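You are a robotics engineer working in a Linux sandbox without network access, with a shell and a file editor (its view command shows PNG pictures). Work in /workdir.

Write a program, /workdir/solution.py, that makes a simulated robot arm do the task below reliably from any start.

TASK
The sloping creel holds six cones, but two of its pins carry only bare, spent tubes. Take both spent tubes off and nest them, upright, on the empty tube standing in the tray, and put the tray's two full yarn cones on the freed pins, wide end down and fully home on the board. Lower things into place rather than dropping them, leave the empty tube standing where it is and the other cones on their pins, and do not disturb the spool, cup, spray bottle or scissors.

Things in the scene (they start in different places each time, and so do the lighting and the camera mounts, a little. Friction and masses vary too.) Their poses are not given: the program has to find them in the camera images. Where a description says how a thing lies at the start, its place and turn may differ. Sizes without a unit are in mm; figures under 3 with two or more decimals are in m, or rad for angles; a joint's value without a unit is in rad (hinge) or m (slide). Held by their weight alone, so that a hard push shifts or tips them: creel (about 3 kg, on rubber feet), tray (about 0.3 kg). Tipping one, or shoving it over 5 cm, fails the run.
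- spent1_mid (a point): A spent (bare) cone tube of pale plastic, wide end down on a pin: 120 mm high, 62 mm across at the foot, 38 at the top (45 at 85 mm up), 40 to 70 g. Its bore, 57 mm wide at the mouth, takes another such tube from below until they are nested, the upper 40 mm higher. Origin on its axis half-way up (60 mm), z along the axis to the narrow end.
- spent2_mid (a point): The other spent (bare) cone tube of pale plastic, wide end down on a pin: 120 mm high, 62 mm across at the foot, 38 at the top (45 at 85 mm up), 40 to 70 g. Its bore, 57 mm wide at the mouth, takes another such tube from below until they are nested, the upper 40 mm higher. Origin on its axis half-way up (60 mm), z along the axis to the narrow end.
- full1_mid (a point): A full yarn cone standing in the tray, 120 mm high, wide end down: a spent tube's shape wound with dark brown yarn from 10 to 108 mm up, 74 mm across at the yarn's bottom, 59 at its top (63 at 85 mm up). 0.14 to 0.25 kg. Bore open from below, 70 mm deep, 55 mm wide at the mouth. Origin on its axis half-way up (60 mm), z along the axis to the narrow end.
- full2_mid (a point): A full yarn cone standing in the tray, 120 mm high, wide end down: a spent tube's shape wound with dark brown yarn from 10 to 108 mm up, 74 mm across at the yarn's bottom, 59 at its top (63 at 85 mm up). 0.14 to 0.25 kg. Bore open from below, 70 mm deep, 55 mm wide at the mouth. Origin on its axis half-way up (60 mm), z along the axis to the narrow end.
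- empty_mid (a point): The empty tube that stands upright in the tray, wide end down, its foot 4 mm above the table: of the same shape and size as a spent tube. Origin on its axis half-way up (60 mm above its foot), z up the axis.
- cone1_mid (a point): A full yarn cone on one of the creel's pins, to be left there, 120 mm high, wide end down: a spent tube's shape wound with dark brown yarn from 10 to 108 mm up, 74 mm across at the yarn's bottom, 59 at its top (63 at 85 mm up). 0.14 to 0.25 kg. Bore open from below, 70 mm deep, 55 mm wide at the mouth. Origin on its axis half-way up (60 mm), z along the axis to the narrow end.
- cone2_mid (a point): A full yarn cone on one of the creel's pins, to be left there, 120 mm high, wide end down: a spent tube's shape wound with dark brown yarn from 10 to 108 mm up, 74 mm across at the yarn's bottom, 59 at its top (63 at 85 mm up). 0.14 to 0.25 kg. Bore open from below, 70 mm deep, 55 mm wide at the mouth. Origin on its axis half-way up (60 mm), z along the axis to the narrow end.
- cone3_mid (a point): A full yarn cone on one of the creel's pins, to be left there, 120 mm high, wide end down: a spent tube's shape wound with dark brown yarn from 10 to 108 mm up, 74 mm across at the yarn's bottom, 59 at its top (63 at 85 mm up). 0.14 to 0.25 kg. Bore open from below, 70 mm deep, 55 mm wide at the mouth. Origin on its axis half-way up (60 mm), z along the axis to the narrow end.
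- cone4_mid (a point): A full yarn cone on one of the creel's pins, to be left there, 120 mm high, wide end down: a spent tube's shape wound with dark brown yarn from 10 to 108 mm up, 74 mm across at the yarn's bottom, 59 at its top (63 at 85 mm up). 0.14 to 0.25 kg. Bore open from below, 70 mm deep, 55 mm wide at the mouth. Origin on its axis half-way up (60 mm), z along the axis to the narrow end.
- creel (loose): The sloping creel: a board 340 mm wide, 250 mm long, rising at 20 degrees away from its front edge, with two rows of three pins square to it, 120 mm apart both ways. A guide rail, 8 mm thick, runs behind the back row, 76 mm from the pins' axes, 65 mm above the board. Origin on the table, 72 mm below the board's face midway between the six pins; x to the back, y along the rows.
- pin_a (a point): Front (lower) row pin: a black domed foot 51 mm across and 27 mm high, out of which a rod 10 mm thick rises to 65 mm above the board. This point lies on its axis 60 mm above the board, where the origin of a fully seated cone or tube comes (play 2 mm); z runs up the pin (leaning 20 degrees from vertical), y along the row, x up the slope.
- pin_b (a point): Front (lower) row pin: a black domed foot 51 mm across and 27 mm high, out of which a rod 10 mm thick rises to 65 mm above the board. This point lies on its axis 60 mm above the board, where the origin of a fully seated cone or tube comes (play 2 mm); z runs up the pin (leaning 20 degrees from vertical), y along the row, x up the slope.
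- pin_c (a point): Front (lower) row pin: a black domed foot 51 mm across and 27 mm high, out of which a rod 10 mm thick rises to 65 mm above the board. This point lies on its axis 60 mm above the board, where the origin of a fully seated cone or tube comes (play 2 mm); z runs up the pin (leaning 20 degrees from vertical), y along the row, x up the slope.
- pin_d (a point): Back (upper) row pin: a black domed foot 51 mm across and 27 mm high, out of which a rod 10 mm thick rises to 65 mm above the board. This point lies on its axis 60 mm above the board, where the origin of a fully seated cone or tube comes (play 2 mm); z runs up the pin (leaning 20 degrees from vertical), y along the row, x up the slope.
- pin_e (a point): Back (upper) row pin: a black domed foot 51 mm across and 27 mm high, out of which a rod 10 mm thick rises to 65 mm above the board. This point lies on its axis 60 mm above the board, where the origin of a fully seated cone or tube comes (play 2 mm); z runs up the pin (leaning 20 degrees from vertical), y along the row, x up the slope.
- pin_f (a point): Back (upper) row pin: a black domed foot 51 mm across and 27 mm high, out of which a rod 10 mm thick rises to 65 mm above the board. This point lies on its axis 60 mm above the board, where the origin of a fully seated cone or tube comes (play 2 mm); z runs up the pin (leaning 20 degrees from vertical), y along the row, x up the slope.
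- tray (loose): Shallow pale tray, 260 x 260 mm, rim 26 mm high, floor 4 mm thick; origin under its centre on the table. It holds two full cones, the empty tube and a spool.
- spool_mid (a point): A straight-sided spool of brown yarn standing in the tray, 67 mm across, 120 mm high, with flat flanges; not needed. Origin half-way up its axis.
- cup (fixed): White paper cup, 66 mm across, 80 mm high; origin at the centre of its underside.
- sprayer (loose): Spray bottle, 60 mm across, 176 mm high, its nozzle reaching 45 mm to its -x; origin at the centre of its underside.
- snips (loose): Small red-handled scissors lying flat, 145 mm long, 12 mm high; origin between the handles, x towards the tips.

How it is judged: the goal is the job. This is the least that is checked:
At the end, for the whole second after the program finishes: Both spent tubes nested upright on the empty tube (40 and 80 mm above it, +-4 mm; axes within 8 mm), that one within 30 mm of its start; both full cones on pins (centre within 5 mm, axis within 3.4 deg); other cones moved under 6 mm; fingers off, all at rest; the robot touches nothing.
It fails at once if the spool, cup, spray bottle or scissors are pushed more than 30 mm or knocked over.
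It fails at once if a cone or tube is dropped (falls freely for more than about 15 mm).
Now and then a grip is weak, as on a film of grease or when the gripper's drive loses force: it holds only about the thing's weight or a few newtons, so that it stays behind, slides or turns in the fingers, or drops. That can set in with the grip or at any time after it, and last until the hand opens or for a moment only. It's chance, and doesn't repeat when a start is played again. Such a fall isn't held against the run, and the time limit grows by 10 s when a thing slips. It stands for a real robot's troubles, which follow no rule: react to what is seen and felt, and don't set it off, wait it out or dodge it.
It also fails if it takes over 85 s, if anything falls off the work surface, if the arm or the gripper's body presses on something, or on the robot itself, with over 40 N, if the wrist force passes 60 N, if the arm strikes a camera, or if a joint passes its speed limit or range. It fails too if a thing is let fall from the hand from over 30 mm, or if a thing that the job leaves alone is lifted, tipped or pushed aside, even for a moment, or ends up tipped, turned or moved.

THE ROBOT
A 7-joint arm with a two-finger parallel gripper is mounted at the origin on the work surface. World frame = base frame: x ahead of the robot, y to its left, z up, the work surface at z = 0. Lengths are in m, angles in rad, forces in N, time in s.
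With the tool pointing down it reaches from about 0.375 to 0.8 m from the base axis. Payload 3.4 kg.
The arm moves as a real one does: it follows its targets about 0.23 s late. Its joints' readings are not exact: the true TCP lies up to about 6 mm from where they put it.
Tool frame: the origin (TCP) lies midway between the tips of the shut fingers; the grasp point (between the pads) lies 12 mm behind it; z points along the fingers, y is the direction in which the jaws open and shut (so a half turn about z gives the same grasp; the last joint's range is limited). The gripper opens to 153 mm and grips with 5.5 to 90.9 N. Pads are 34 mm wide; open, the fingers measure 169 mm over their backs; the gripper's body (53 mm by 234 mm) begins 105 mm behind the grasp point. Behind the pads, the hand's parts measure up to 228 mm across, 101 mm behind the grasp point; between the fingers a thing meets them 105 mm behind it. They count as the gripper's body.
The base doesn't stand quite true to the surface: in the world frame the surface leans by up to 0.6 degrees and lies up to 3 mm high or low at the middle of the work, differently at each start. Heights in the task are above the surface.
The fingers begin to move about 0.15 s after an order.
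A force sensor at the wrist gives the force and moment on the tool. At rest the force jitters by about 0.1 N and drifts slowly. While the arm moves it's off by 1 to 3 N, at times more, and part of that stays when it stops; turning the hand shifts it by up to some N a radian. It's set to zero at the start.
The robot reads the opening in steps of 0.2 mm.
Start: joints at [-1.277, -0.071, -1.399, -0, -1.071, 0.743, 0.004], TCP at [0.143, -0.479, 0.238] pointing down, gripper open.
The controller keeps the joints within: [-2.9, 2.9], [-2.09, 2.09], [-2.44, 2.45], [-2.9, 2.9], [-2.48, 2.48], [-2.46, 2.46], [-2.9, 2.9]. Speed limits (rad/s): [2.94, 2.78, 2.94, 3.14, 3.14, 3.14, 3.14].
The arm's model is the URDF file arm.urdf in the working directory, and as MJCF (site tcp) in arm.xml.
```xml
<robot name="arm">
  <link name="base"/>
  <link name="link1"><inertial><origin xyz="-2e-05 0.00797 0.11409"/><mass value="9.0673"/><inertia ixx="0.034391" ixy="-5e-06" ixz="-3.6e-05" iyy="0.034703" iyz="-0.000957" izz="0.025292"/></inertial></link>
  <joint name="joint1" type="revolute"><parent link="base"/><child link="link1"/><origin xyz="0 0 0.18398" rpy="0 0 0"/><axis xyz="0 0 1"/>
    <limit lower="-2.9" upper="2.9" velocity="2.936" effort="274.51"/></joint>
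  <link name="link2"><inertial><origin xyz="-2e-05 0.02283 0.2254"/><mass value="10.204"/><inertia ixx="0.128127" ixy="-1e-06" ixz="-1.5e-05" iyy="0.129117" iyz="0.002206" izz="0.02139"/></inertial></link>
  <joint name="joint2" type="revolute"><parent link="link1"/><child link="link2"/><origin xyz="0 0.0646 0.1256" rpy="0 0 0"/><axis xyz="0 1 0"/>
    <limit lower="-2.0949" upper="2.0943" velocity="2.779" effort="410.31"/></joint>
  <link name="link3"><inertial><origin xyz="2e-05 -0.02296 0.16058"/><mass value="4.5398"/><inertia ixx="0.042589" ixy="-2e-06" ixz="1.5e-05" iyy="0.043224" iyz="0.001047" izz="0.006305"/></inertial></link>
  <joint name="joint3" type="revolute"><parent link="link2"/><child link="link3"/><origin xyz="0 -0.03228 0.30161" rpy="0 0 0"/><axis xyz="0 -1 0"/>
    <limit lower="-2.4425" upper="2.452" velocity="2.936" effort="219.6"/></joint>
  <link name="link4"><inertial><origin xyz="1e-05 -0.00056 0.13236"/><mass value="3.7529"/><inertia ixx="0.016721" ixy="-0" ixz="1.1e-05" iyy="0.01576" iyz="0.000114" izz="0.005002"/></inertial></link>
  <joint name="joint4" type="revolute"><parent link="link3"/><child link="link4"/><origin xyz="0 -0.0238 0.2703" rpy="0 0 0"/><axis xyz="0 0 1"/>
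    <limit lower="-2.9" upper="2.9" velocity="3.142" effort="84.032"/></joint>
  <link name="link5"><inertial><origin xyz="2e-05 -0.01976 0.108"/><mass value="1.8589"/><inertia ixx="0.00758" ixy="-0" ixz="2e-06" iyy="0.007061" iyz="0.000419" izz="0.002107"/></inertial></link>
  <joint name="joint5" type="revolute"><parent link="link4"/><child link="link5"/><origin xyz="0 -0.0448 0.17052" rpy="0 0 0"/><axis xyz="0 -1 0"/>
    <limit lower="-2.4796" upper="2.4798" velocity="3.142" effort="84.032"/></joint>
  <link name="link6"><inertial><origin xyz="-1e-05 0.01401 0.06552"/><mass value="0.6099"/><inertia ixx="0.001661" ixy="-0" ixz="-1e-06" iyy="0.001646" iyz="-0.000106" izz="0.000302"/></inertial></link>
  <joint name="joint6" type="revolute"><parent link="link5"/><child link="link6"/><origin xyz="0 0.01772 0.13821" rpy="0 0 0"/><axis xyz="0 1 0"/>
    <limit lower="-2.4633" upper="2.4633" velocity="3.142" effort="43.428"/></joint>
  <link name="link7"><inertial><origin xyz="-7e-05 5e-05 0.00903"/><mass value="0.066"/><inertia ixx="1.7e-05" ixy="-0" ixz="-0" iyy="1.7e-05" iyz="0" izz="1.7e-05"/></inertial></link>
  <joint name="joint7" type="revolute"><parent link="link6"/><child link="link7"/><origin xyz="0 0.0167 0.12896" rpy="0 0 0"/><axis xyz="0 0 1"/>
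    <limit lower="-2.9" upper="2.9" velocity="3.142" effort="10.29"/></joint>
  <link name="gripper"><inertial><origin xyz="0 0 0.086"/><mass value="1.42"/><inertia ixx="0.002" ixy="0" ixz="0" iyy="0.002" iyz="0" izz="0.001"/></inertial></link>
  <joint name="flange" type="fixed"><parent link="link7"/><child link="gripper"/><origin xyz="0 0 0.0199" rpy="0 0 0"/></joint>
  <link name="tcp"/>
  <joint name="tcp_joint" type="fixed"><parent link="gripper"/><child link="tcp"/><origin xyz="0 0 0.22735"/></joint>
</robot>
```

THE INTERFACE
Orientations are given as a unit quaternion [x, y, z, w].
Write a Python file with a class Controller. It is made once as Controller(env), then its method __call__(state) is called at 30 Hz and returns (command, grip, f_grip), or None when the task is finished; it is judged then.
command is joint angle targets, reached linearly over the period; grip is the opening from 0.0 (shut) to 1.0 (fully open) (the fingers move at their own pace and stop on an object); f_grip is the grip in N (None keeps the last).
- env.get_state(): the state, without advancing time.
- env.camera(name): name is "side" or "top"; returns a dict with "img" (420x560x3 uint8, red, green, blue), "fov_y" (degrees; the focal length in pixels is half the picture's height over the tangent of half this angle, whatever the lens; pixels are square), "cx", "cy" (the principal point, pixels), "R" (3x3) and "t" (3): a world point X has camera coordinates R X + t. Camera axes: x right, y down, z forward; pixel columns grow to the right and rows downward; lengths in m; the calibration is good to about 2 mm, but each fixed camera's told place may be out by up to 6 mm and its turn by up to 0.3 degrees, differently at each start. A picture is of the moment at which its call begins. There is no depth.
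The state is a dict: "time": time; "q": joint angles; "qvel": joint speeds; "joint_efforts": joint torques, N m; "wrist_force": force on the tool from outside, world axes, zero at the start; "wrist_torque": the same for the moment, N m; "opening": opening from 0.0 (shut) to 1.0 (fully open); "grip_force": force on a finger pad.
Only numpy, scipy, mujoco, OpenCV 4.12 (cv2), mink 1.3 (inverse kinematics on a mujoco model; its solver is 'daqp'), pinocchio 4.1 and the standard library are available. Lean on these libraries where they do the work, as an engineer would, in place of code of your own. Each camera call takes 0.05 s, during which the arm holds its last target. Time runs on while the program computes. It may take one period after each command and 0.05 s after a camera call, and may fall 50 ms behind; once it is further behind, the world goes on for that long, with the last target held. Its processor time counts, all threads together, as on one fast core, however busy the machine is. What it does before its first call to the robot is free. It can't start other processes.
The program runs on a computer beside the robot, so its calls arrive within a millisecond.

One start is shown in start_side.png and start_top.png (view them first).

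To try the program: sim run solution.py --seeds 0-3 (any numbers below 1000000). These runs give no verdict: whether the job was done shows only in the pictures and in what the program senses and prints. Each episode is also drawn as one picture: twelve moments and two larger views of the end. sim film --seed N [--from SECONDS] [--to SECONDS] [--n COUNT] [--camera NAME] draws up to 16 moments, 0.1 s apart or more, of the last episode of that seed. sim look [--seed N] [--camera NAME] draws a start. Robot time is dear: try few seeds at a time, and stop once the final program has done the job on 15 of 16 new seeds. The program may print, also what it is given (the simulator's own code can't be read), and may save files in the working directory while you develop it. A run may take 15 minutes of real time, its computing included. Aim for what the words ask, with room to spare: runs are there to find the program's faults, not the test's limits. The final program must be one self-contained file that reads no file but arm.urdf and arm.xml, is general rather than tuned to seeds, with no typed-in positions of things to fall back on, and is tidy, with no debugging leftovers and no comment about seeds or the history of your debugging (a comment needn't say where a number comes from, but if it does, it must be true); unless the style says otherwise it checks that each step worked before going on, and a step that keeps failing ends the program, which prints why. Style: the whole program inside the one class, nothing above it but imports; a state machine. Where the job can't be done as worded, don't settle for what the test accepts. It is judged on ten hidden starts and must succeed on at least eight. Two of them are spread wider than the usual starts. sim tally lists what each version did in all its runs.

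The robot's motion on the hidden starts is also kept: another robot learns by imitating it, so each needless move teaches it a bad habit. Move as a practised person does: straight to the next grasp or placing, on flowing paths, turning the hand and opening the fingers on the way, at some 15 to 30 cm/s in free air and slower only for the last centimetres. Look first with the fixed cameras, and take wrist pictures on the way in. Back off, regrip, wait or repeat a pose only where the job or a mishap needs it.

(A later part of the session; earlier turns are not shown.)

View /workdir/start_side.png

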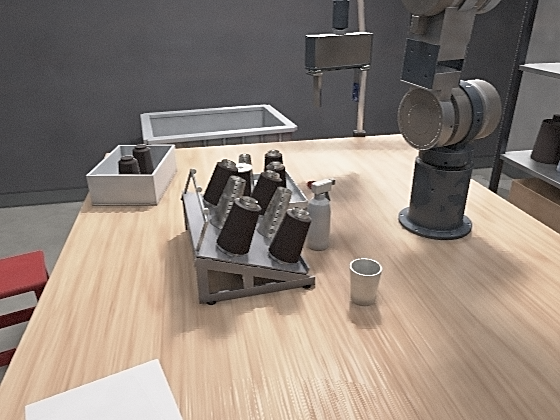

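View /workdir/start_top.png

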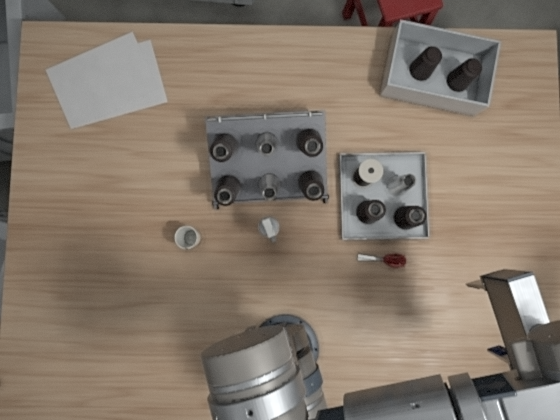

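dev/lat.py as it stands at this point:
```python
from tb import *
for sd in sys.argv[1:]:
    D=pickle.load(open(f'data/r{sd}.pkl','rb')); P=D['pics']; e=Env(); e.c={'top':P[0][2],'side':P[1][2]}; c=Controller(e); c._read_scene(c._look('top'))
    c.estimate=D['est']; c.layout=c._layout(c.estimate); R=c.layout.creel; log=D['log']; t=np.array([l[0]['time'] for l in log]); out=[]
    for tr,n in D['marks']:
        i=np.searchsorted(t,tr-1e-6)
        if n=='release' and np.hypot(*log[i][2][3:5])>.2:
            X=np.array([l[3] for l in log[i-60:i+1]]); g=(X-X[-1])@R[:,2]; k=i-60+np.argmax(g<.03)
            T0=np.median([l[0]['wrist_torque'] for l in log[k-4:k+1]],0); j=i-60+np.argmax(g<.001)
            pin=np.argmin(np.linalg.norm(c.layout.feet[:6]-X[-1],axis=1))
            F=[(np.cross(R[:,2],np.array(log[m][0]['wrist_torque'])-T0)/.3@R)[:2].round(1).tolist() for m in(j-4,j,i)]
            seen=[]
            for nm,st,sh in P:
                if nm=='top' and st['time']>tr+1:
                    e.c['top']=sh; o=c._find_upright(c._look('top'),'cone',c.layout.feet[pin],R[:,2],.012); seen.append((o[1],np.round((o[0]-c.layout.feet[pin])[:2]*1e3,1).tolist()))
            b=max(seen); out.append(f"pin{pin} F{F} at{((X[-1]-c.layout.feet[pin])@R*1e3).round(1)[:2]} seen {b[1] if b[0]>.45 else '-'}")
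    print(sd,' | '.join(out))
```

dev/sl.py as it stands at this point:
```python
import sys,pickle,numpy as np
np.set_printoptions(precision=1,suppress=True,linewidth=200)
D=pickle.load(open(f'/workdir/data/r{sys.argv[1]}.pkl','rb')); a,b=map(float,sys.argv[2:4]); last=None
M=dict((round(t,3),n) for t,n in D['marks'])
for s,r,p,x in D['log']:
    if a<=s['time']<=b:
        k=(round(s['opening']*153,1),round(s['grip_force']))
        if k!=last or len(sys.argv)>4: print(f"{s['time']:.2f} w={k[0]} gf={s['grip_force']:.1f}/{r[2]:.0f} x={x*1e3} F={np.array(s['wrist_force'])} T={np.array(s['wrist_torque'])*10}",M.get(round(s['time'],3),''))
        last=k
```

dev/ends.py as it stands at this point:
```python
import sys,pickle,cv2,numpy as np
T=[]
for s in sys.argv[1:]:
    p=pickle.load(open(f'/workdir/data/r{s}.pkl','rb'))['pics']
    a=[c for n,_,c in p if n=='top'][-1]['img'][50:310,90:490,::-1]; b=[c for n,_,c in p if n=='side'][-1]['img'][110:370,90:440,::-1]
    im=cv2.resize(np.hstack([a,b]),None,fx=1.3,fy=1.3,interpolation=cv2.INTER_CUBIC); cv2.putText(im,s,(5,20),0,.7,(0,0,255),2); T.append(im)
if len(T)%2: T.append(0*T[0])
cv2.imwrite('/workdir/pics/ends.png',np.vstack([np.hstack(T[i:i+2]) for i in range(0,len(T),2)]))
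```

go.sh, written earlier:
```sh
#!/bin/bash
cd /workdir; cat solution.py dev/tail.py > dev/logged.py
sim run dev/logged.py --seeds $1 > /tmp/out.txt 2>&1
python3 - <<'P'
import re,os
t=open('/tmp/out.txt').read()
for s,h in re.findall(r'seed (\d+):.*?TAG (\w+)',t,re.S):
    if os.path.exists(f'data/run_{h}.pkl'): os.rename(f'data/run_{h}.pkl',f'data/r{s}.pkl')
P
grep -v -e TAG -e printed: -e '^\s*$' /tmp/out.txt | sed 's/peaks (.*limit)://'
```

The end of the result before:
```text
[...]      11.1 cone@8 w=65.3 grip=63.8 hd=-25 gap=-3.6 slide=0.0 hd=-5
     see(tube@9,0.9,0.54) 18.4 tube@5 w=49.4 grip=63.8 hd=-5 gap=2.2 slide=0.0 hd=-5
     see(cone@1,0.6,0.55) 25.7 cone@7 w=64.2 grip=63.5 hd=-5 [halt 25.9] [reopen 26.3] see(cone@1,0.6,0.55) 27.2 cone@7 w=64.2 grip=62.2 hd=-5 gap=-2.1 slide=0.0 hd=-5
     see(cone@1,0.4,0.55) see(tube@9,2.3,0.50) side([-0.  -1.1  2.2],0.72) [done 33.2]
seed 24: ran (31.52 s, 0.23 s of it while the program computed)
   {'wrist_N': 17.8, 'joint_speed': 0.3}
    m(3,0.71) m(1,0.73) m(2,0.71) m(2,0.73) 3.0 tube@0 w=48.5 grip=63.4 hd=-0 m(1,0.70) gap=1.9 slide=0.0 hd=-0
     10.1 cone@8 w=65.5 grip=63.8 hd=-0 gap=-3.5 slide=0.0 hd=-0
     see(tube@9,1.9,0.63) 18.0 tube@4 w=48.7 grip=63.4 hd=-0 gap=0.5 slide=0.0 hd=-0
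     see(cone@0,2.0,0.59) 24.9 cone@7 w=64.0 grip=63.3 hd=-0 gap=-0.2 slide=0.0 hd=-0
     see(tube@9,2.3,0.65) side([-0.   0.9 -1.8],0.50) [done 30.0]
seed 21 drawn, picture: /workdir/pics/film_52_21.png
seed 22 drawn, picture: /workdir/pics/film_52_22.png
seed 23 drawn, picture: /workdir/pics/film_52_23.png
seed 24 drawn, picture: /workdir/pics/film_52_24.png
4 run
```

```bash
cd /workdir/dev && python3 lat.py 21 22 23 24; python3 sl.py 22 21.8 25.2 a | awk 'NR%2==0'; python3 sl.py 23 25.5 27.3
```

View /workdir/pics/film_52_23.png

```text
21 pin4 F[[0.0, 0.0], [-0.0, -0.0], [-1.2, -0.6]] at[4.2 0.2] seen [1.3, -1.3] | pin2 F[[-0.0, -0.0], [-0.0, 0.0], [-0.6, -0.9]] at[4.1 0.2] seen [1.3, -0.9]
22 pin1 F[[0.0, -0.0], [0.2, -0.1], [-0.7, -0.9]] at[ 4.5 -0.3] seen [0.9, 0.4] | pin5 F[[0.5, -0.3], [0.9, -0.6], [0.2, -0.2]] at[ 4.8 -0.3] seen -
23 pin1 F[[0.2, 0.1], [0.5, 0.3], [-1.2, 1.0]] at[4.5 0.3] seen [0.0, -0.4] | pin5 F[[1.0, 0.9], [1.5, 1.2], [0.6, 0.7]] at[4.9 0.7] seen -
24 pin0 F[[0.2, -0.1], [0.2, -0.3], [-1.4, -1.5]] at[ 4.3 -0.3] seen [0.9, 1.8] | pin4 F[[0.1, -0.3], [0.2, -0.5], [-0.9, -1.5]] at[ 4.5 -0.2] seen -
21.83 w=65.9 gf=25.3/25 x=[448.1 278.2  65.3] F=[-0.7  0.6  3.2] T=[ 0.8  2.9 -0. ] 
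21.95 w=65.0 gf=25.2/25 x=[448.  278.2  65.1] F=[-0.2  0.1  6.9] T=[-0.   1.9 -0.1] 
22.02 w=65.0 gf=25.2/25 x=[448.  278.2  65.1] F=[-0.3 -0.1  7.1] T=[-0.3  2.1 -0. ] 
22.08 w=65.0 gf=25.1/25 x=[448.  278.2  65.1] F=[-0.3 -0.1  7. ] T=[-0.2  2.  -0.1] 
22.15 w=65.0 gf=25.1/25 x=[448.  278.2  65.1] F=[-0.5 -0.1  6.4] T=[-0.3  2.4 -0. ] 
22.22 w=65.0 gf=24.9/25 x=[447.9 278.2  65.4] F=[ 0.5  0.1 -1.1] T=[ 0.6 -1.8 -0. ] 
22.28 w=64.8 gf=25.0/25 x=[447.3 277.8  66.5] F=[0.1 0.1 0.4] T=[ 0.  -1.5  0.7] 
22.35 w=63.4 gf=25.0/25 x=[446.8 277.4  69.1] F=[-0.1 -0.4 -0.3] T=[ 0.1 -0.9  0.9] 
22.42 w=62.7 gf=25.0/25 x=[446.5 277.3  73. ] F=[-0.   0.  -2.2] T=[ 0.1 -0.2  0. ] 
22.48 w=61.9 gf=25.0/25 x=[446.4 277.2  78.3] F=[-0.5 -0.6  1.6] T=[-0.2  0.2  0.1] 
22.55 w=60.9 gf=25.0/25 x=[447.  277.7  84.8] F=[-1.4 -0.3  2.8] T=[-0.2  2.6  0. ] 
22.62 w=60.0 gf=25.0/25 x=[447.8 278.3  90.1] F=[-1.7 -0.   2.6] T=[-0.4  3.5  0.1] 
22.68 w=59.6 gf=25.0/25 x=[448.1 278.5  93. ] F=[-0.8 -0.2  2. ] T=[-0.2  3.1  0. ] 
22.75 w=59.4 gf=25.0/25 x=[447.8 278.3  93.8] F=[-0.8  0.   3.2] T=[ 0.2  1.4 -0. ] carry
22.82 w=59.4 gf=25.1/25 x=[447.4 278.1  93.8] F=[-0.4  0.3  4.4] T=[ 0.8 -0.1  0.1] 
22.88 w=59.4 gf=25.1/25 x=[447.2 278.   93.8] F=[-0.1  0.5  4.4] T=[ 1.1 -1.3  0.1] 
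22.95 w=59.4 gf=25.1/25 x=[447.  277.9  93.8] F=[0.2 0.4 4.1] T=[ 1.3 -1.9  0.2] 
23.02 w=59.4 gf=25.1/25 x=[447.  277.8  93.8] F=[0.1 0.4 3.4] T=[ 1.2 -1.4  0.1] lower
23.08 w=59.4 gf=25.2/25 x=[446.9 277.8  93.7] F=[-0.3  0.7  6.2] T=[ 1.8  0.3 -0.1] 
23.15 w=59.4 gf=25.2/25 x=[446.9 277.8  93.5] F=[-0.4  0.6  6.2] T=[ 1.6 -0.1  0. ] 
23.22 w=59.6 gf=25.2/25 x=[446.7 277.7  93.1] F=[-0.1  0.4  6.5] T=[ 1.  -1.1  0.2] 
23.28 w=59.6 gf=25.2/25 x=[446.8 277.7  92.6] F=[-0.2  0.   6.7] T=[ 0.2 -0.7  0.2] 
23.35 w=59.8 gf=25.2/25 x=[446.8 277.7  91.7] F=[0.  0.  6.6] T=[ 0.3 -0.9  0.1] 
23.42 w=59.8 gf=25.2/25 x=[446.8 277.7  90.8] F=[-0.   0.3  6.7] T=[ 0.3 -1.1  0. ] 
23.48 w=60.0 gf=25.2/25 x=[446.8 277.7  89.8] F=[0.1 0.1 6.5] T=[ 0.3 -1.3  0.1] 
23.55 w=60.2 gf=25.2/25 x=[446.8 277.6  88.9] F=[-0.1  0.   6.7] T=[ 0.2 -1.3  0. ] 
23.62 w=60.4 gf=25.2/25 x=[446.8 277.6  88. ] F=[-0.3  0.4  6.8] T=[ 0.4 -1.2  0. ] 
23.68 w=60.4 gf=25.2/25 x=[446.8 277.6  87. ] F=[ 0.  -0.2  6.8] T=[ 0.2 -1.3  0.2] 
23.75 w=60.6 gf=25.2/25 x=[446.8 277.6  86.1] F=[ 0.6 -0.1  6.5] T=[ 0.3 -1.4 -0.1] 
23.82 w=60.9 gf=25.2/25 x=[446.8 277.7  85.2] F=[0.5 0.1 6.7] T=[ 0.2 -1.4  0. ] 
23.88 w=60.9 gf=25.2/25 x=[446.8 277.6  84.2] F=[0.4 0.3 7.1] T=[ 0.4 -1.3 -0.1] 
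23.95 w=61.1 gf=25.2/25 x=[446.8 277.6  83.3] F=[ 0.8 -0.4  6.7] T=[ 0.2 -1.3 -0. ] 
24.02 w=61.3 gf=25.2/25 x=[446.8 277.7  82.4] F=[-0.1 -0.4  7.1] T=[ 0.4 -1.3  0.1] release
24.08 w=61.5 gf=25.2/25 x=[446.8 277.6  81.5] F=[0.3 0.1 6.6] T=[ 0.6 -2.   0. ] 
24.15 w=61.5 gf=25.0/25 x=[446.6 277.6  81.1] F=[ 0.3 -0.1  3.5] T=[ 0.5 -1.5  0.1] 
24.22 w=66.3 gf=0.0/25 x=[446.6 277.5  81.1] F=[-0.3 -0.1  0.5] T=[ 0.3 -0.   0.1] reach
24.28 w=78.2 gf=0.0/25 x=[446.4 277.4  81.2] F=[-0.3  0.1  0.1] T=[0.2 0.1 0.1] 
24.35 w=83.4 gf=0.0/25 x=[446.3 277.4  81.3] F=[-0.2  0.1  0.1] T=[0.2 0.1 0.1] 
24.42 w=84.9 gf=0.0/25 x=[446.4 277.4  81.4] F=[-0.3  0.1  0.2] T=[0.1 0.1 0. ] 
24.48 w=85.1 gf=0.0/25 x=[446.6 277.6  81. ] F=[-0.7 -0.   0.9] T=[0.1 0.4 0.1] 
24.55 w=85.3 gf=0.0/25 x=[447.6 278.2  78.7] F=[0.  0.9 1.3] T=[ 0.4 -0.3  0. ] 
24.62 w=85.3 gf=0.0/25 x=[447.5 278.1  74.4] F=[-0.7  0.2  0.1] T=[ 0.4 -0.1  0.1] 
24.68 w=85.3 gf=0.0/25 x=[446.5 277.5  69.7] F=[-1.  -0.3  0.2] T=[0.2 0.1 0.1] 
24.75 w=85.3 gf=0.0/25 x=[445.7 276.9  66.1] F=[-0.9  0.2 -0.2] T=[0.1 0.2 0.1] 
24.82 w=88.9 gf=0.0/25 x=[445.6 276.8  64.2] F=[-0.4  0.1 -0.1] T=[0.3 0.2 0.1] 
24.93 w=84.3 gf=0.0/25 x=[446.5 277.3  63.8] F=[-0.3  0.3  0.3] T=[ 0.4 -0.   0.1] 
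25.00 w=71.3 gf=0.0/25 x=[446.9 277.5  63.8] F=[-0.6 -0.1  0.4] T=[0.2 0.1 0.2] 
25.07 w=63.6 gf=25.0/25 x=[447.  277.6  63.8] F=[-0.7  0.1  0.2] T=[ 0.   0.5 -0. ] 
25.57 w=89.5 gf=0.0/25 x=[ 445.4 -245.7   66.3] F=[-0.2  0.2 -0. ] T=[ 0.2 -0.  -0. ] 
25.60 w=84.5 gf=0.0/25 x=[ 445.5 -245.8   66. ] F=[-0.3  0.3 -0.1] T=[ 0.1 -0.  -0. ] 
25.63 w=78.2 gf=0.0/25 x=[ 445.6 -245.9   65.8] F=[-0.4  0.1 -0.1] T=[ 0.1 -0.1 -0. ] 
25.67 w=71.5 gf=0.0/25 x=[ 445.7 -246.    65.6] F=[-0.1 -0.   0.3] T=[ 0.   0.  -0.1] 
25.70 w=64.6 gf=24.0/25 x=[ 445.9 -246.1   65.5] F=[ 0.4 -0.3  2.4] T=[ 0.2  1.7 -0. ] 
25.73 w=64.2 gf=25.0/25 x=[ 445.8 -246.1   65.3] F=[-0.9  0.3  3.1] T=[ 0.1  1.5 -0.2] carry
25.77 w=64.0 gf=25.0/25 x=[ 445.7 -246.1   65.2] F=[-0.7  0.1  5.4] T=[ 0.   1.2 -0.2] 
25.90 w=64.2 gf=15.1/25 x=[ 445.7 -246.2   65.1] F=[0.3 0.1 2.1] T=[-0.1 -1.6  0.1] 
25.93 w=64.4 gf=10.3/25 x=[ 445.7 -246.3   65.2] F=[ 0.1 -0.   2.2] T=[-0.2 -0.8 -0.1] halt
25.97 w=64.4 gf=9.4/25 x=[ 445.7 -246.3   65.1] F=[-0.3 -0.   1.7] T=[-0.  -0.2 -0.2] 
26.17 w=64.2 gf=9.1/25 x=[ 444.8 -245.8   67.4] F=[-0.4 -0.4 -0.4] T=[-0.1 -1.3  0.1] 
26.27 w=64.0 gf=9.1/25 x=[ 445.  -245.9   68.9] F=[-0.6  0.1  0.1] T=[ 0.1 -0.7  0.1] 
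26.50 w=64.8 gf=0.0/25 x=[ 444.8 -245.8   69.6] F=[-0.5 -0.2 -0. ] T=[ 0.1 -0.3  0.1] 
26.53 w=68.8 gf=0.0/25 x=[ 444.7 -245.8   69.5] F=[-0.4 -0.   0.1] T=[ 0.1 -0.2  0.1] 
26.57 w=74.5 gf=0.0/25 x=[ 444.6 -245.7   69.5] F=[-0.6  0.  -0.2] T=[ 0.1 -0.1  0. ] reach
26.60 w=81.1 gf=0.0/25 x=[ 444.6 -245.7   69.5] F=[-0.6  0.  -0.1] T=[ 0.1 -0.2 -0. ] 
26.63 w=86.6 gf=0.0/25 x=[ 444.6 -245.8   69.6] F=[-0.5  0.1 -0.1] T=[ 0.1 -0.2  0. ] 
26.67 w=89.3 gf=0.0/25 x=[ 444.6 -245.8   69.6] F=[-0.5  0.  -0.2] T=[ 0.1 -0.1 -0. ] 
26.70 w=90.8 gf=0.0/25 x=[ 444.6 -245.8   69.6] F=[-0.4  0.1 -0.1] T=[ 0.  -0.1 -0. ] 
26.73 w=91.4 gf=0.0/25 x=[ 444.6 -245.8   69.6] F=[-0.4  0.1 -0.1] T=[ 0.  -0.3  0. ] 
26.77 w=91.6 gf=0.0/25 x=[ 444.6 -245.8   69.6] F=[-0.5  0.  -0. ] T=[-0.  -0.2  0.1] 
26.80 w=91.8 gf=0.0/25 x=[ 444.5 -245.8   69.5] F=[-0.7  0.1  0. ] T=[ 0.2  0.  -0. ] 
26.83 w=92.0 gf=0.0/25 x=[ 444.7 -245.9   69.1] F=[-0.6  0.3 -0. ] T=[ 0.1 -0.  -0. ] 
27.08 w=89.5 gf=0.0/25 x=[ 444.2 -245.6   64.3] F=[-0.3  0.5 -0.2] T=[ 0.1 -0.  -0.2] 
27.12 w=84.5 gf=0.0/25 x=[ 444.2 -245.6   64.1] F=[-0.5  0.4  0.2] T=[ 0.1 -0.  -0.2] 
27.15 w=78.2 gf=0.0/25 x=[ 444.3 -245.7   64. ] F=[-0.5  0.3  0.2] T=[ 0.2  0.1 -0. ] 
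27.18 w=71.5 gf=0.0/25 x=[ 444.4 -245.7   64. ] F=[-0.4  0.2  0.3] T=[-0.  -0.1 -0.1] 
27.22 w=64.6 gf=24.9/25 x=[ 444.6 -245.8   64. ] F=[ 0.6 -0.1  0.2] T=[ 0.2  0.9 -0.1] 
27.25 w=64.2 gf=25.0/25 x=[ 444.6 -245.8   64. ] F=[-0.4  0.2 -0.1] T=[0.2 0.3 0. ] carry
```

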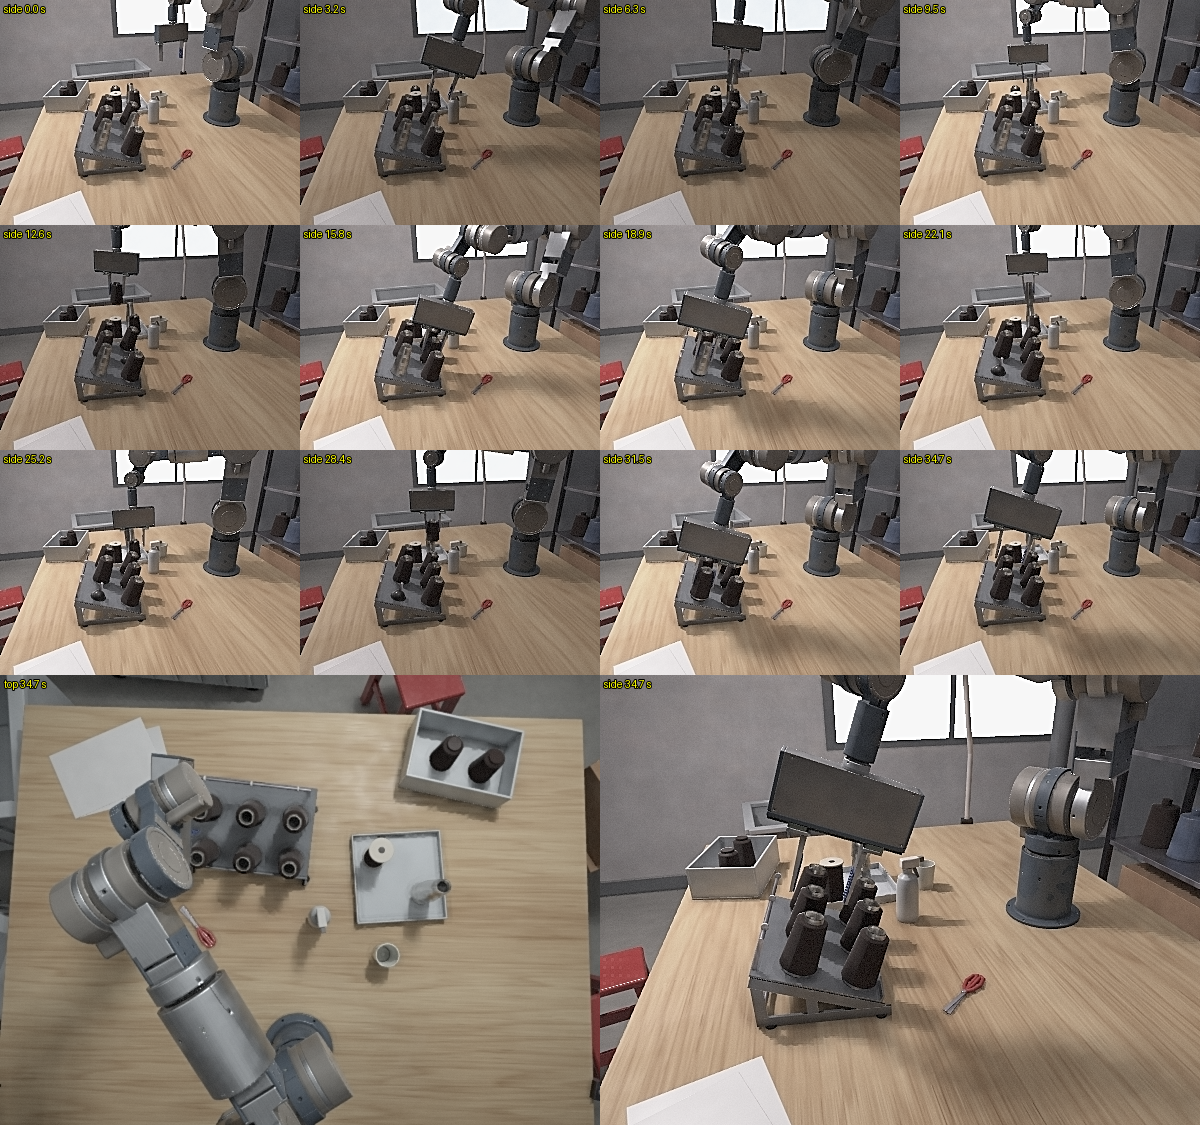

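```bash
cd /workdir && dev/go.sh 30-35; cd dev; python3 lat.py 30 31 32 33 34 35; python3 ends.py 30 31 32 33 34 35
```

```text
seed 30: ran (30.83 s, 0.17 s of it while the program computed)
   {'wrist_N': 23.23, 'joint_speed': 0.34}
    m(5,0.67) m(4,0.58) m(4,0.75) m(3,0.66) 3.9 tube@0 w=50.2 grip=64.6 hd=-18 [halt 4.1] [reopen 4.4] m(1,0.68) m(2,0.73) 6.5 tube@0 w=49.8 grip=63.6 hd=2 m(1,0.81) gap=-1.2 slide=0.0 hd=2
     12.6 cone@7 w=64.4 grip=63.9 hd=2 gap=-0.2 slide=0.0 hd=2
     see(tube@9,4.1,0.74) 18.8 tube@3 w=49.4 grip=63.6 hd=2 gap=-2.2 slide=0.0 hd=2
     see(cone@0,2.0,0.72) 25.0 cone@8 w=64.6 grip=63.5 hd=2 gap=1.4 slide=0.0 hd=2
     see(tube@9,3.8,0.76) side([-1.7  0.6 -0.4],0.80) [done 29.3]
seed 31: ran (30.22 s, 0.23 s of it while the program computed)
   {'wrist_N': 18.02, 'joint_speed': 0.32}
    m(5,0.72) m(1,0.68) m(7,0.74) m(2,0.77) 3.0 tube@1 w=49.1 grip=63.6 hd=-0 m(0,0.76) gap=-2.7 slide=0.0 hd=-0
     10.3 cone@7 w=64.2 grip=63.7 hd=-0 gap=2.1 slide=0.0 hd=-0
     see(tube@9,5.1,0.78) 16.9 tube@5 w=49.1 grip=63.4 hd=-0 gap=-2.5 slide=0.0 hd=-0
     see(cone@1,2.0,0.80) 23.9 cone@8 w=65.7 grip=63.8 hd=-0 gap=0.5 slide=0.0 hd=-0
     see(tube@9,4.4,0.79) side([-0.2  0.4 -0.8],0.67) [done 28.7]
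seed 32: ran (32.95 s, 0.22 s of it while the program computed)
   {'wrist_N': 17.65, 'joint_speed': 0.33}
    m(5,0.72) m(6,0.65) m(3,0.66) m(1,0.68) 2.4 tube@0 w=48.9 grip=63.3 hd=-3 m(3,0.71) gap=1.0 slide=0.0 hd=-3
     10.2 cone@8 w=64.8 grip=63.5 hd=-3 gap=0.3 slide=0.0 hd=-3
     see(tube@9,2.8,0.65) 18.3 tube@4 w=49.1 grip=63.4 hd=-3 gap=-0.0 slide=0.0 hd=-3
     see(cone@0,2.0,0.73) 25.9 cone@7 w=63.6 grip=63.5 hd=-3 gap=1.3 slide=0.0 hd=-3
     see(tube@9,3.7,0.53) side([-0.5  2.2 -4.7],0.39) [done 31.4]
seed 33: ran (31.12 s, 0.19 s of it while the program computed)
   {'wrist_N': 21.57, 'joint_speed': 0.35}
    m(8,0.67) m(3,0.70) m(6,0.68) m(2,0.62) 2.8 tube@0 w=49.6 grip=63.5 hd=-3 m(1,0.70) gap=-6.3 slide=0.0 hd=-3
     10.5 cone@8 w=64.4 grip=63.8 hd=-3 gap=5.7 slide=0.0 hd=-3
     see(tube@9,3.7,0.82) 17.5 tube@4 w=49.1 grip=63.4 hd=-3 gap=-3.7 slide=0.0 hd=-3
     see(cone@0,1.3,0.77) 24.6 cone@7 w=65.5 grip=63.5 hd=-3 gap=2.8 slide=0.0 hd=-3
     see(tube@9,3.2,0.79) side([-0.7  1.1 -2. ],0.51) [done 29.6]
seed 34: ran (35.74 s, 0.21 s of it while the program computed)
   {'wrist_N': 25.77, 'joint_speed': 0.39}
    m(6,0.59) m(2,0.59) m(8,0.64) m(2,0.50) 3.9 tube@0 w=49.1 grip=64.5 hd=2 m(1,0.64) gap=-0.5 slide=0.0 hd=2
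     10.1 cone@8 w=65.5 grip=63.8 hd=2 [halt 10.7] 11.1 cone@8 w=64.0 grip=63.8 hd=2 gap=-1.2 slide=43.7 hd=2
     12.9 cone@8 w=64.0 grip=63.3 hd=2 gap=-0.8 slide=0.0 hd=2
     see(cone@0,1.4,0.57) see(tube@9,2.2,0.59) 20.0 tube@5 w=49.4 grip=63.5 hd=2 gap=-1.2 slide=0.0 hd=2
     see(cone@0,2.6,0.64) 27.2 cone@7 w=65.9 grip=63.6 hd=2 [halt 27.4] [reopen 27.7] see(cone@0,2.2,0.64) 28.7 cone@7 w=64.0 grip=62.2 hd=2 gap=0.5 slide=0.0 hd=2
     see(cone@0,1.6,0.58) see(tube@9,1.6,0.60) side([ 0.7 -1.   1.8],0.60) [done 34.2]
seed 35: ran (30.07 s, 0.11 s of it while the program computed)
   {'wrist_N': 20.52, 'joint_speed': 0.35}
    m(6,0.68) m(2,0.67) m(2,0.75) m(2,0.73) 3.1 tube@2 w=48.7 grip=63.8 hd=6 m(1,0.80) gap=-1.5 slide=0.0 hd=6
     9.8 cone@8 w=65.0 grip=63.6 hd=6 gap=0.6 slide=0.0 hd=6
     see(cone@2,1.0,0.63) see(tube@9,0.4,0.62) 16.4 tube@4 w=48.9 grip=63.6 hd=6 gap=-1.4 slide=0.0 hd=6
     see(cone@2,0.9,0.64) 23.4 cone@7 w=65.0 grip=63.5 hd=6 gap=1.3 slide=0.0 hd=6
     see(cone@2,1.0,0.64) see(tube@9,1.4,0.58) side([-2.1  2.3 -4. ],0.75) [done 28.6]
seed 30 drawn, picture: /workdir/pics/film_58_30.png
seed 31 drawn, picture: /workdir/pics/film_58_31.png
seed 32 drawn, picture: /workdir/pics/film_58_32.png
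seed 33 drawn, picture: /workdir/pics/film_58_33.png
seed 34 drawn, picture: /workdir/pics/film_58_34.png
seed 35 drawn, picture: /workdir/pics/film_58_35.png
6 run
30 pin0 F[[0.0, 0.4], [0.2, 0.6], [-1.2, 2.6]] at[4.4 0.5] seen [0.9, -1.8] | pin3 F[[-0.1, -0.0], [0.0, -0.1], [-1.6, -0.5]] at[4.5 0.3] seen -
31 pin1 F[[0.1, -0.7], [0.2, -0.8], [-2.1, -2.9]] at[ 4.6 -1. ] seen [0.9, 1.8] | pin5 F[[0.0, -0.0], [0.0, -0.1], [-0.9, -0.0]] at[ 4.5 -0. ] seen [1.3, 2.2]
32 pin0 F[[0.2, -0.5], [-0.0, -1.2], [-3.0, -2.7]] at[ 4.6 -1.2] seen [0.9, 1.8] | pin4 F[[0.2, -0.8], [0.4, -1.1], [0.1, -0.9]] at[ 4.6 -0.5] seen [0.4, 2.7]
33 pin0 F[[0.1, -0.7], [-1.0, -1.5], [-3.2, -3.0]] at[ 4.5 -0.9] seen [0.0, 1.3] | pin4 F[[-0.0, -0.2], [-0.1, -0.3], [-1.7, -2.4]] at[ 4.6 -0.5] seen -
34 pin0 F[[1.5, 1.6], [1.6, 1.2], [1.2, 0.8]] at[5.5 1.2] seen [1.3, -2.2] | pin5 F[[0.7, 1.7], [1.2, 1.4], [1.2, 0.8]] at[4.8 1.5] seen -
35 pin2 F[[-0.1, -0.0], [-0.0, 0.0], [-0.6, 1.1]] at[ 4.3 -0.2] seen [0.9, 0.0] | pin4 F[[-0.5, -0.1], [-0.6, -0.4], [-1.1, -0.4]] at[ 4.3 -0.3] seen [1.3, 1.3]
```

```bash
cd /workdir/dev && python3 sl.py 30 3.7 4.8 a;python3 sl.py 34 10.1 12 a | awk 'NR%2==0'; python3 - <<'P'
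import pickle,numpy as np
for s in range(30,36):
    D=pickle.load(open(f'../data/r{s}.pkl','rb')); L=D['log']; t=np.array([l[0]['time'] for l in L]); F=np.array([np.linalg.norm(l[0]['wrist_force']) for l in L])
    M=D['marks']+[(99,'')]; print(s,' '.join(f"{n}@{a:.0f}:{F[(t>=a)&(t<b)].max():.0f}" for (a,n),(b,_) in zip(M,M[1:]) if ((t>=a)&(t<b)).any() and F[(t>=a)&(t<b)].max()>9))
P
```

View /workdir/pics/ends.png

```text
3.72 w=79.3 gf=0.0/18 x=[553.3  40.1 110.4] F=[-0.4  0.1 -0.1] T=[0.1 4.7 0.1] 
3.80 w=66.3 gf=0.0/18 x=[554.   40.1 109.8] F=[ 0.1 -0.  -0.1] T=[0.1 4.6 0.1] 
3.83 w=59.4 gf=0.0/18 x=[554.2  40.  109.6] F=[-0.1 -0.   0.1] T=[0.1 4.7 0.1] 
3.87 w=52.3 gf=3.8/18 x=[554.3  40.3 109.3] F=[ 0.  -1.6  6.2] T=[-4.2 -9.1 -1.5] 
3.90 w=50.2 gf=18.2/18 x=[555.1  40.5 109.3] F=[-1.   0.1  5.9] T=[-0.1  2.8 -0.1] 
3.93 w=50.2 gf=18.2/18 x=[554.9  40.6 109.1] F=[-1.2  0.3  8.1] T=[-0.   1.1 -0.2] carry
3.97 w=50.2 gf=18.3/18 x=[554.9  40.7 108.8] F=[-1.8  0.2  9.6] T=[ 0.1  1.5 -0.2] 
4.00 w=50.2 gf=18.4/18 x=[554.9  40.8 108.7] F=[-2.8  0.3 10.8] T=[0.5 4.  0. ] 
4.03 w=50.2 gf=18.1/18 x=[555.   40.8 108.5] F=[0.4 0.2 5. ] T=[ 0.1 -0.1 -0.5] 
4.07 w=50.4 gf=8.7/18 x=[555.2  40.8 108.4] F=[0.  0.3 2.5] T=[-0.1  2.  -0.5] halt
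4.10 w=50.6 gf=7.3/18 x=[555.4  40.8 108.2] F=[-0.4  0.2  1.4] T=[ 0.1  3.6 -0.4] 
4.13 w=50.6 gf=7.0/18 x=[555.7  40.8 108.2] F=[-0.9  0.4  1.1] T=[ 0.4  4.9 -0.3] 
4.17 w=50.6 gf=6.9/18 x=[555.9  40.7 108.3] F=[-0.7  0.1  0.8] T=[ 0.2  5.1 -0.2] 
4.20 w=49.8 gf=18.5/18 x=[556.   40.7 108.5] F=[-0.6  0.2  0.3] T=[-0.2  5.  -0.3] 
4.23 w=49.6 gf=17.9/18 x=[556.   40.7 108.8] F=[-0.3  0.5 -0.3] T=[ 0.   5.2 -0.1] 
4.27 w=49.6 gf=17.9/18 x=[556.   40.6 109.1] F=[-0.3  0.1 -0.3] T=[ 0.1  5.2 -0.1] 
4.30 w=49.6 gf=17.9/18 x=[556.   40.6 109.4] F=[-0.4  0.4 -0.6] T=[ 0.1  5.1 -0.1] 
4.33 w=49.6 gf=17.9/18 x=[556.   40.6 109.6] F=[-0.2  0.5 -0.5] T=[ 0.1  5.  -0.2] 
4.37 w=49.6 gf=17.9/18 x=[555.9  40.6 109.7] F=[-0.3  0.6 -0.5] T=[ 0.   5.  -0.2] 
4.40 w=49.6 gf=17.9/18 x=[555.9  40.6 109.8] F=[-0.4  0.7 -0.6] T=[ 0.   5.  -0.2] 
4.43 w=49.6 gf=17.9/18 x=[555.8  40.7 109.8] F=[-0.2  0.4 -0.5] T=[ 0.   5.1 -0.1] reopen
4.47 w=49.6 gf=17.9/18 x=[555.7  40.7 109.9] F=[-0.   0.1 -0.6] T=[ 0.1  5.1 -0.1] 
4.50 w=49.6 gf=17.9/18 x=[555.6  40.8 109.8] F=[-0.   0.1 -0.6] T=[ 0.1  5.1 -0.1] 
4.53 w=49.6 gf=17.9/18 x=[555.6  40.9 109.8] F=[-0.   0.1 -0.5] T=[ 0.1  5.1 -0.1] 
4.57 w=49.6 gf=17.9/18 x=[555.5  40.9 109.8] F=[-0.1  0.2 -0.7] T=[ 0.1  5.2 -0.1] 
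4.60 w=49.6 gf=17.9/18 x=[555.5  40.9 109.8] F=[-0.1  0.3 -0.7] T=[ 0.1  5.2 -0.1] 
4.63 w=50.4 gf=0.1/18 x=[555.5  41.  109.8] F=[-0.3  0.3 -0.3] T=[ 0.1  5.1 -0.1] 
4.67 w=54.4 gf=0.0/18 x=[555.6  41.  109.9] F=[-0.1  0.3 -0. ] T=[ 0.1  4.7 -0. ] 
4.70 w=60.2 gf=0.0/18 x=[555.6  41.  110. ] F=[-0.1  0.2 -0. ] T=[ 0.   4.6 -0.1] reach
4.73 w=66.7 gf=0.0/18 x=[555.7  41.  110.1] F=[-0.3  0.1  0. ] T=[ 0.1  4.7 -0.1] 
4.77 w=73.0 gf=0.0/18 x=[555.7  41.  110.2] F=[-0.3  0.2 -0. ] T=[ 0.1  4.8 -0. ] 
4.80 w=76.5 gf=0.0/18 x=[555.8  41.  110.3] F=[-0.1  0.3 -0.1] T=[ 0.1  4.7 -0.1] 
10.16 w=65.3 gf=25.1/25 x=[ 634.5 -231.4   62.8] F=[-0.2  0.4  3.9] T=[-0.4  1.2 -0.4] 
10.22 w=65.3 gf=25.1/25 x=[ 634.5 -231.4   62.7] F=[-0.1  0.3  5.8] T=[-0.5  1.9 -0.5] 
10.29 w=65.0 gf=21.1/25 x=[ 634.5 -231.4   62.7] F=[0.7 0.6 2.9] T=[ 0.2 -1.   0.9] 
10.36 w=64.4 gf=14.6/25 x=[ 634.5 -231.4   62.7] F=[0.4 0.3 1.5] T=[ 0.1 -0.9  1. ] 
10.43 w=64.0 gf=14.2/25 x=[ 634.4 -231.3   62.8] F=[ 0.9  0.6 -0. ] T=[ 0.  -2.1 -0.2] 
10.49 w=64.0 gf=14.2/25 x=[ 633.7 -231.1   63.5] F=[ 0.7  0.4 -1.1] T=[-0.1 -2.2 -0.1] 
10.56 w=63.8 gf=14.2/25 x=[ 633.  -230.8   65.9] F=[ 0.5  0.4 -1.1] T=[ 0.1 -1.6 -0.1] 
10.62 w=63.6 gf=14.2/25 x=[ 632.9 -230.7   69.9] F=[ 0.   0.  -1.5] T=[ 0.1 -1.  -0.1] 
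10.69 w=63.2 gf=14.2/25 x=[ 632.9 -230.8   75.4] F=[ 0.4  0.7 -1.9] T=[ 0.1 -0.2  0. ] halt
10.76 w=61.9 gf=14.2/25 x=[ 633.1 -230.8   82.6] F=[0.7 0.2 0.1] T=[ 0.  -0.5 -0.1] 
10.82 w=60.4 gf=14.2/25 x=[ 633.4 -230.9   91.7] F=[-0.1  0.5  1. ] T=[ 0.1  0.7 -0. ] 
10.89 w=59.2 gf=14.2/25 x=[ 634.4 -231.2  100.5] F=[ 0.1 -0.2  1.3] T=[ 0.   1.7 -0. ] 
10.96 w=58.1 gf=14.2/25 x=[ 635.2 -231.5  106.4] F=[0.2 0.1 2. ] T=[-0.1  1.6 -0. ] 
11.03 w=57.5 gf=14.2/25 x=[ 634.9 -231.3  108.9] F=[-0.6 -0.   2.2] T=[-0.2  1.2 -0.1] 
11.09 w=57.3 gf=14.2/25 x=[ 634.  -230.9  109.2] F=[-0.5 -0.1  2.9] T=[-0.7  1.2  0. ] 
11.16 w=57.3 gf=14.2/25 x=[ 633.5 -230.7  109.2] F=[ 0.1 -0.2  2.4] T=[-0.9 -0.2  0. ] 
11.22 w=57.3 gf=14.2/25 x=[ 633.2 -230.6  109.1] F=[-0.2 -0.3  2.4] T=[-0.9 -1.   0.1] 
11.29 w=57.3 gf=14.2/25 x=[ 633.  -230.5  109.1] F=[-0.2 -0.1  2.4] T=[-1.  -0.8  0. ] 
11.36 w=57.3 gf=14.2/25 x=[ 633.1 -230.6  109. ] F=[-0.5 -0.3  3.3] T=[-1.1  0.5 -0. ] 
11.43 w=57.3 gf=14.2/25 x=[ 633.3 -230.6  108.7] F=[-0.5  0.1  3.7] T=[-0.8  0.9  0. ] 
11.49 w=57.5 gf=14.2/25 x=[ 633.4 -230.7  108.1] F=[-0.6  0.2  3.5] T=[-0.4  0.8  0. ] 
11.56 w=57.7 gf=14.2/25 x=[ 633.2 -230.6  107.4] F=[-0.2 -0.   3.7] T=[-0.3  0.3  0. ] 
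11.62 w=57.9 gf=14.2/25 x=[ 633.2 -230.6  106.8] F=[-0.5 -0.3  3.8] T=[-0.1  0.8  0. ] 
11.69 w=57.9 gf=14.2/25 x=[ 633.4 -230.7  106. ] F=[-0.6 -0.3  3.6] T=[-0.  1.  0.] 
11.76 w=58.1 gf=14.2/25 x=[ 633.4 -230.7  105. ] F=[-0.6  0.1  3.2] T=[-0.   1.1 -0. ] 
11.82 w=58.3 gf=14.2/25 x=[ 633.3 -230.6  104. ] F=[ 0.3 -0.1  2.7] T=[-0.1  0.3  0. ] 
11.89 w=59.2 gf=0.0/25 x=[ 633.2 -230.6  103.9] F=[ 0.6 -0.  -0.1] T=[ 0.1 -0.5 -0.1] 
11.96 w=69.0 gf=0.0/25 x=[ 633.2 -230.7  103.9] F=[ 0.1 -0.1 -0.3] T=[ 0.1 -0.2 -0. ] 
30 carry@4:11 carry@6:14 release@10:14 release@16:27 carry@19:13 release@23:14 release@28:23
31 carry@3:12 release@8:14 release@14:19 carry@17:12 release@21:15 release@27:21
32 carry@2:13 release@8:15 lower@15:9 release@16:18 carry@18:13 release@23:16 release@30:22
33 carry@3:12 release@8:14 release@15:25 carry@18:13 release@22:14 release@28:21
34 carry@4:14 release@8:15 release@17:30 carry@20:11 release@25:13 release@33:23
35 carry@3:16 release@7:15 release@14:24 carry@16:13 release@21:15 release@27:19
```

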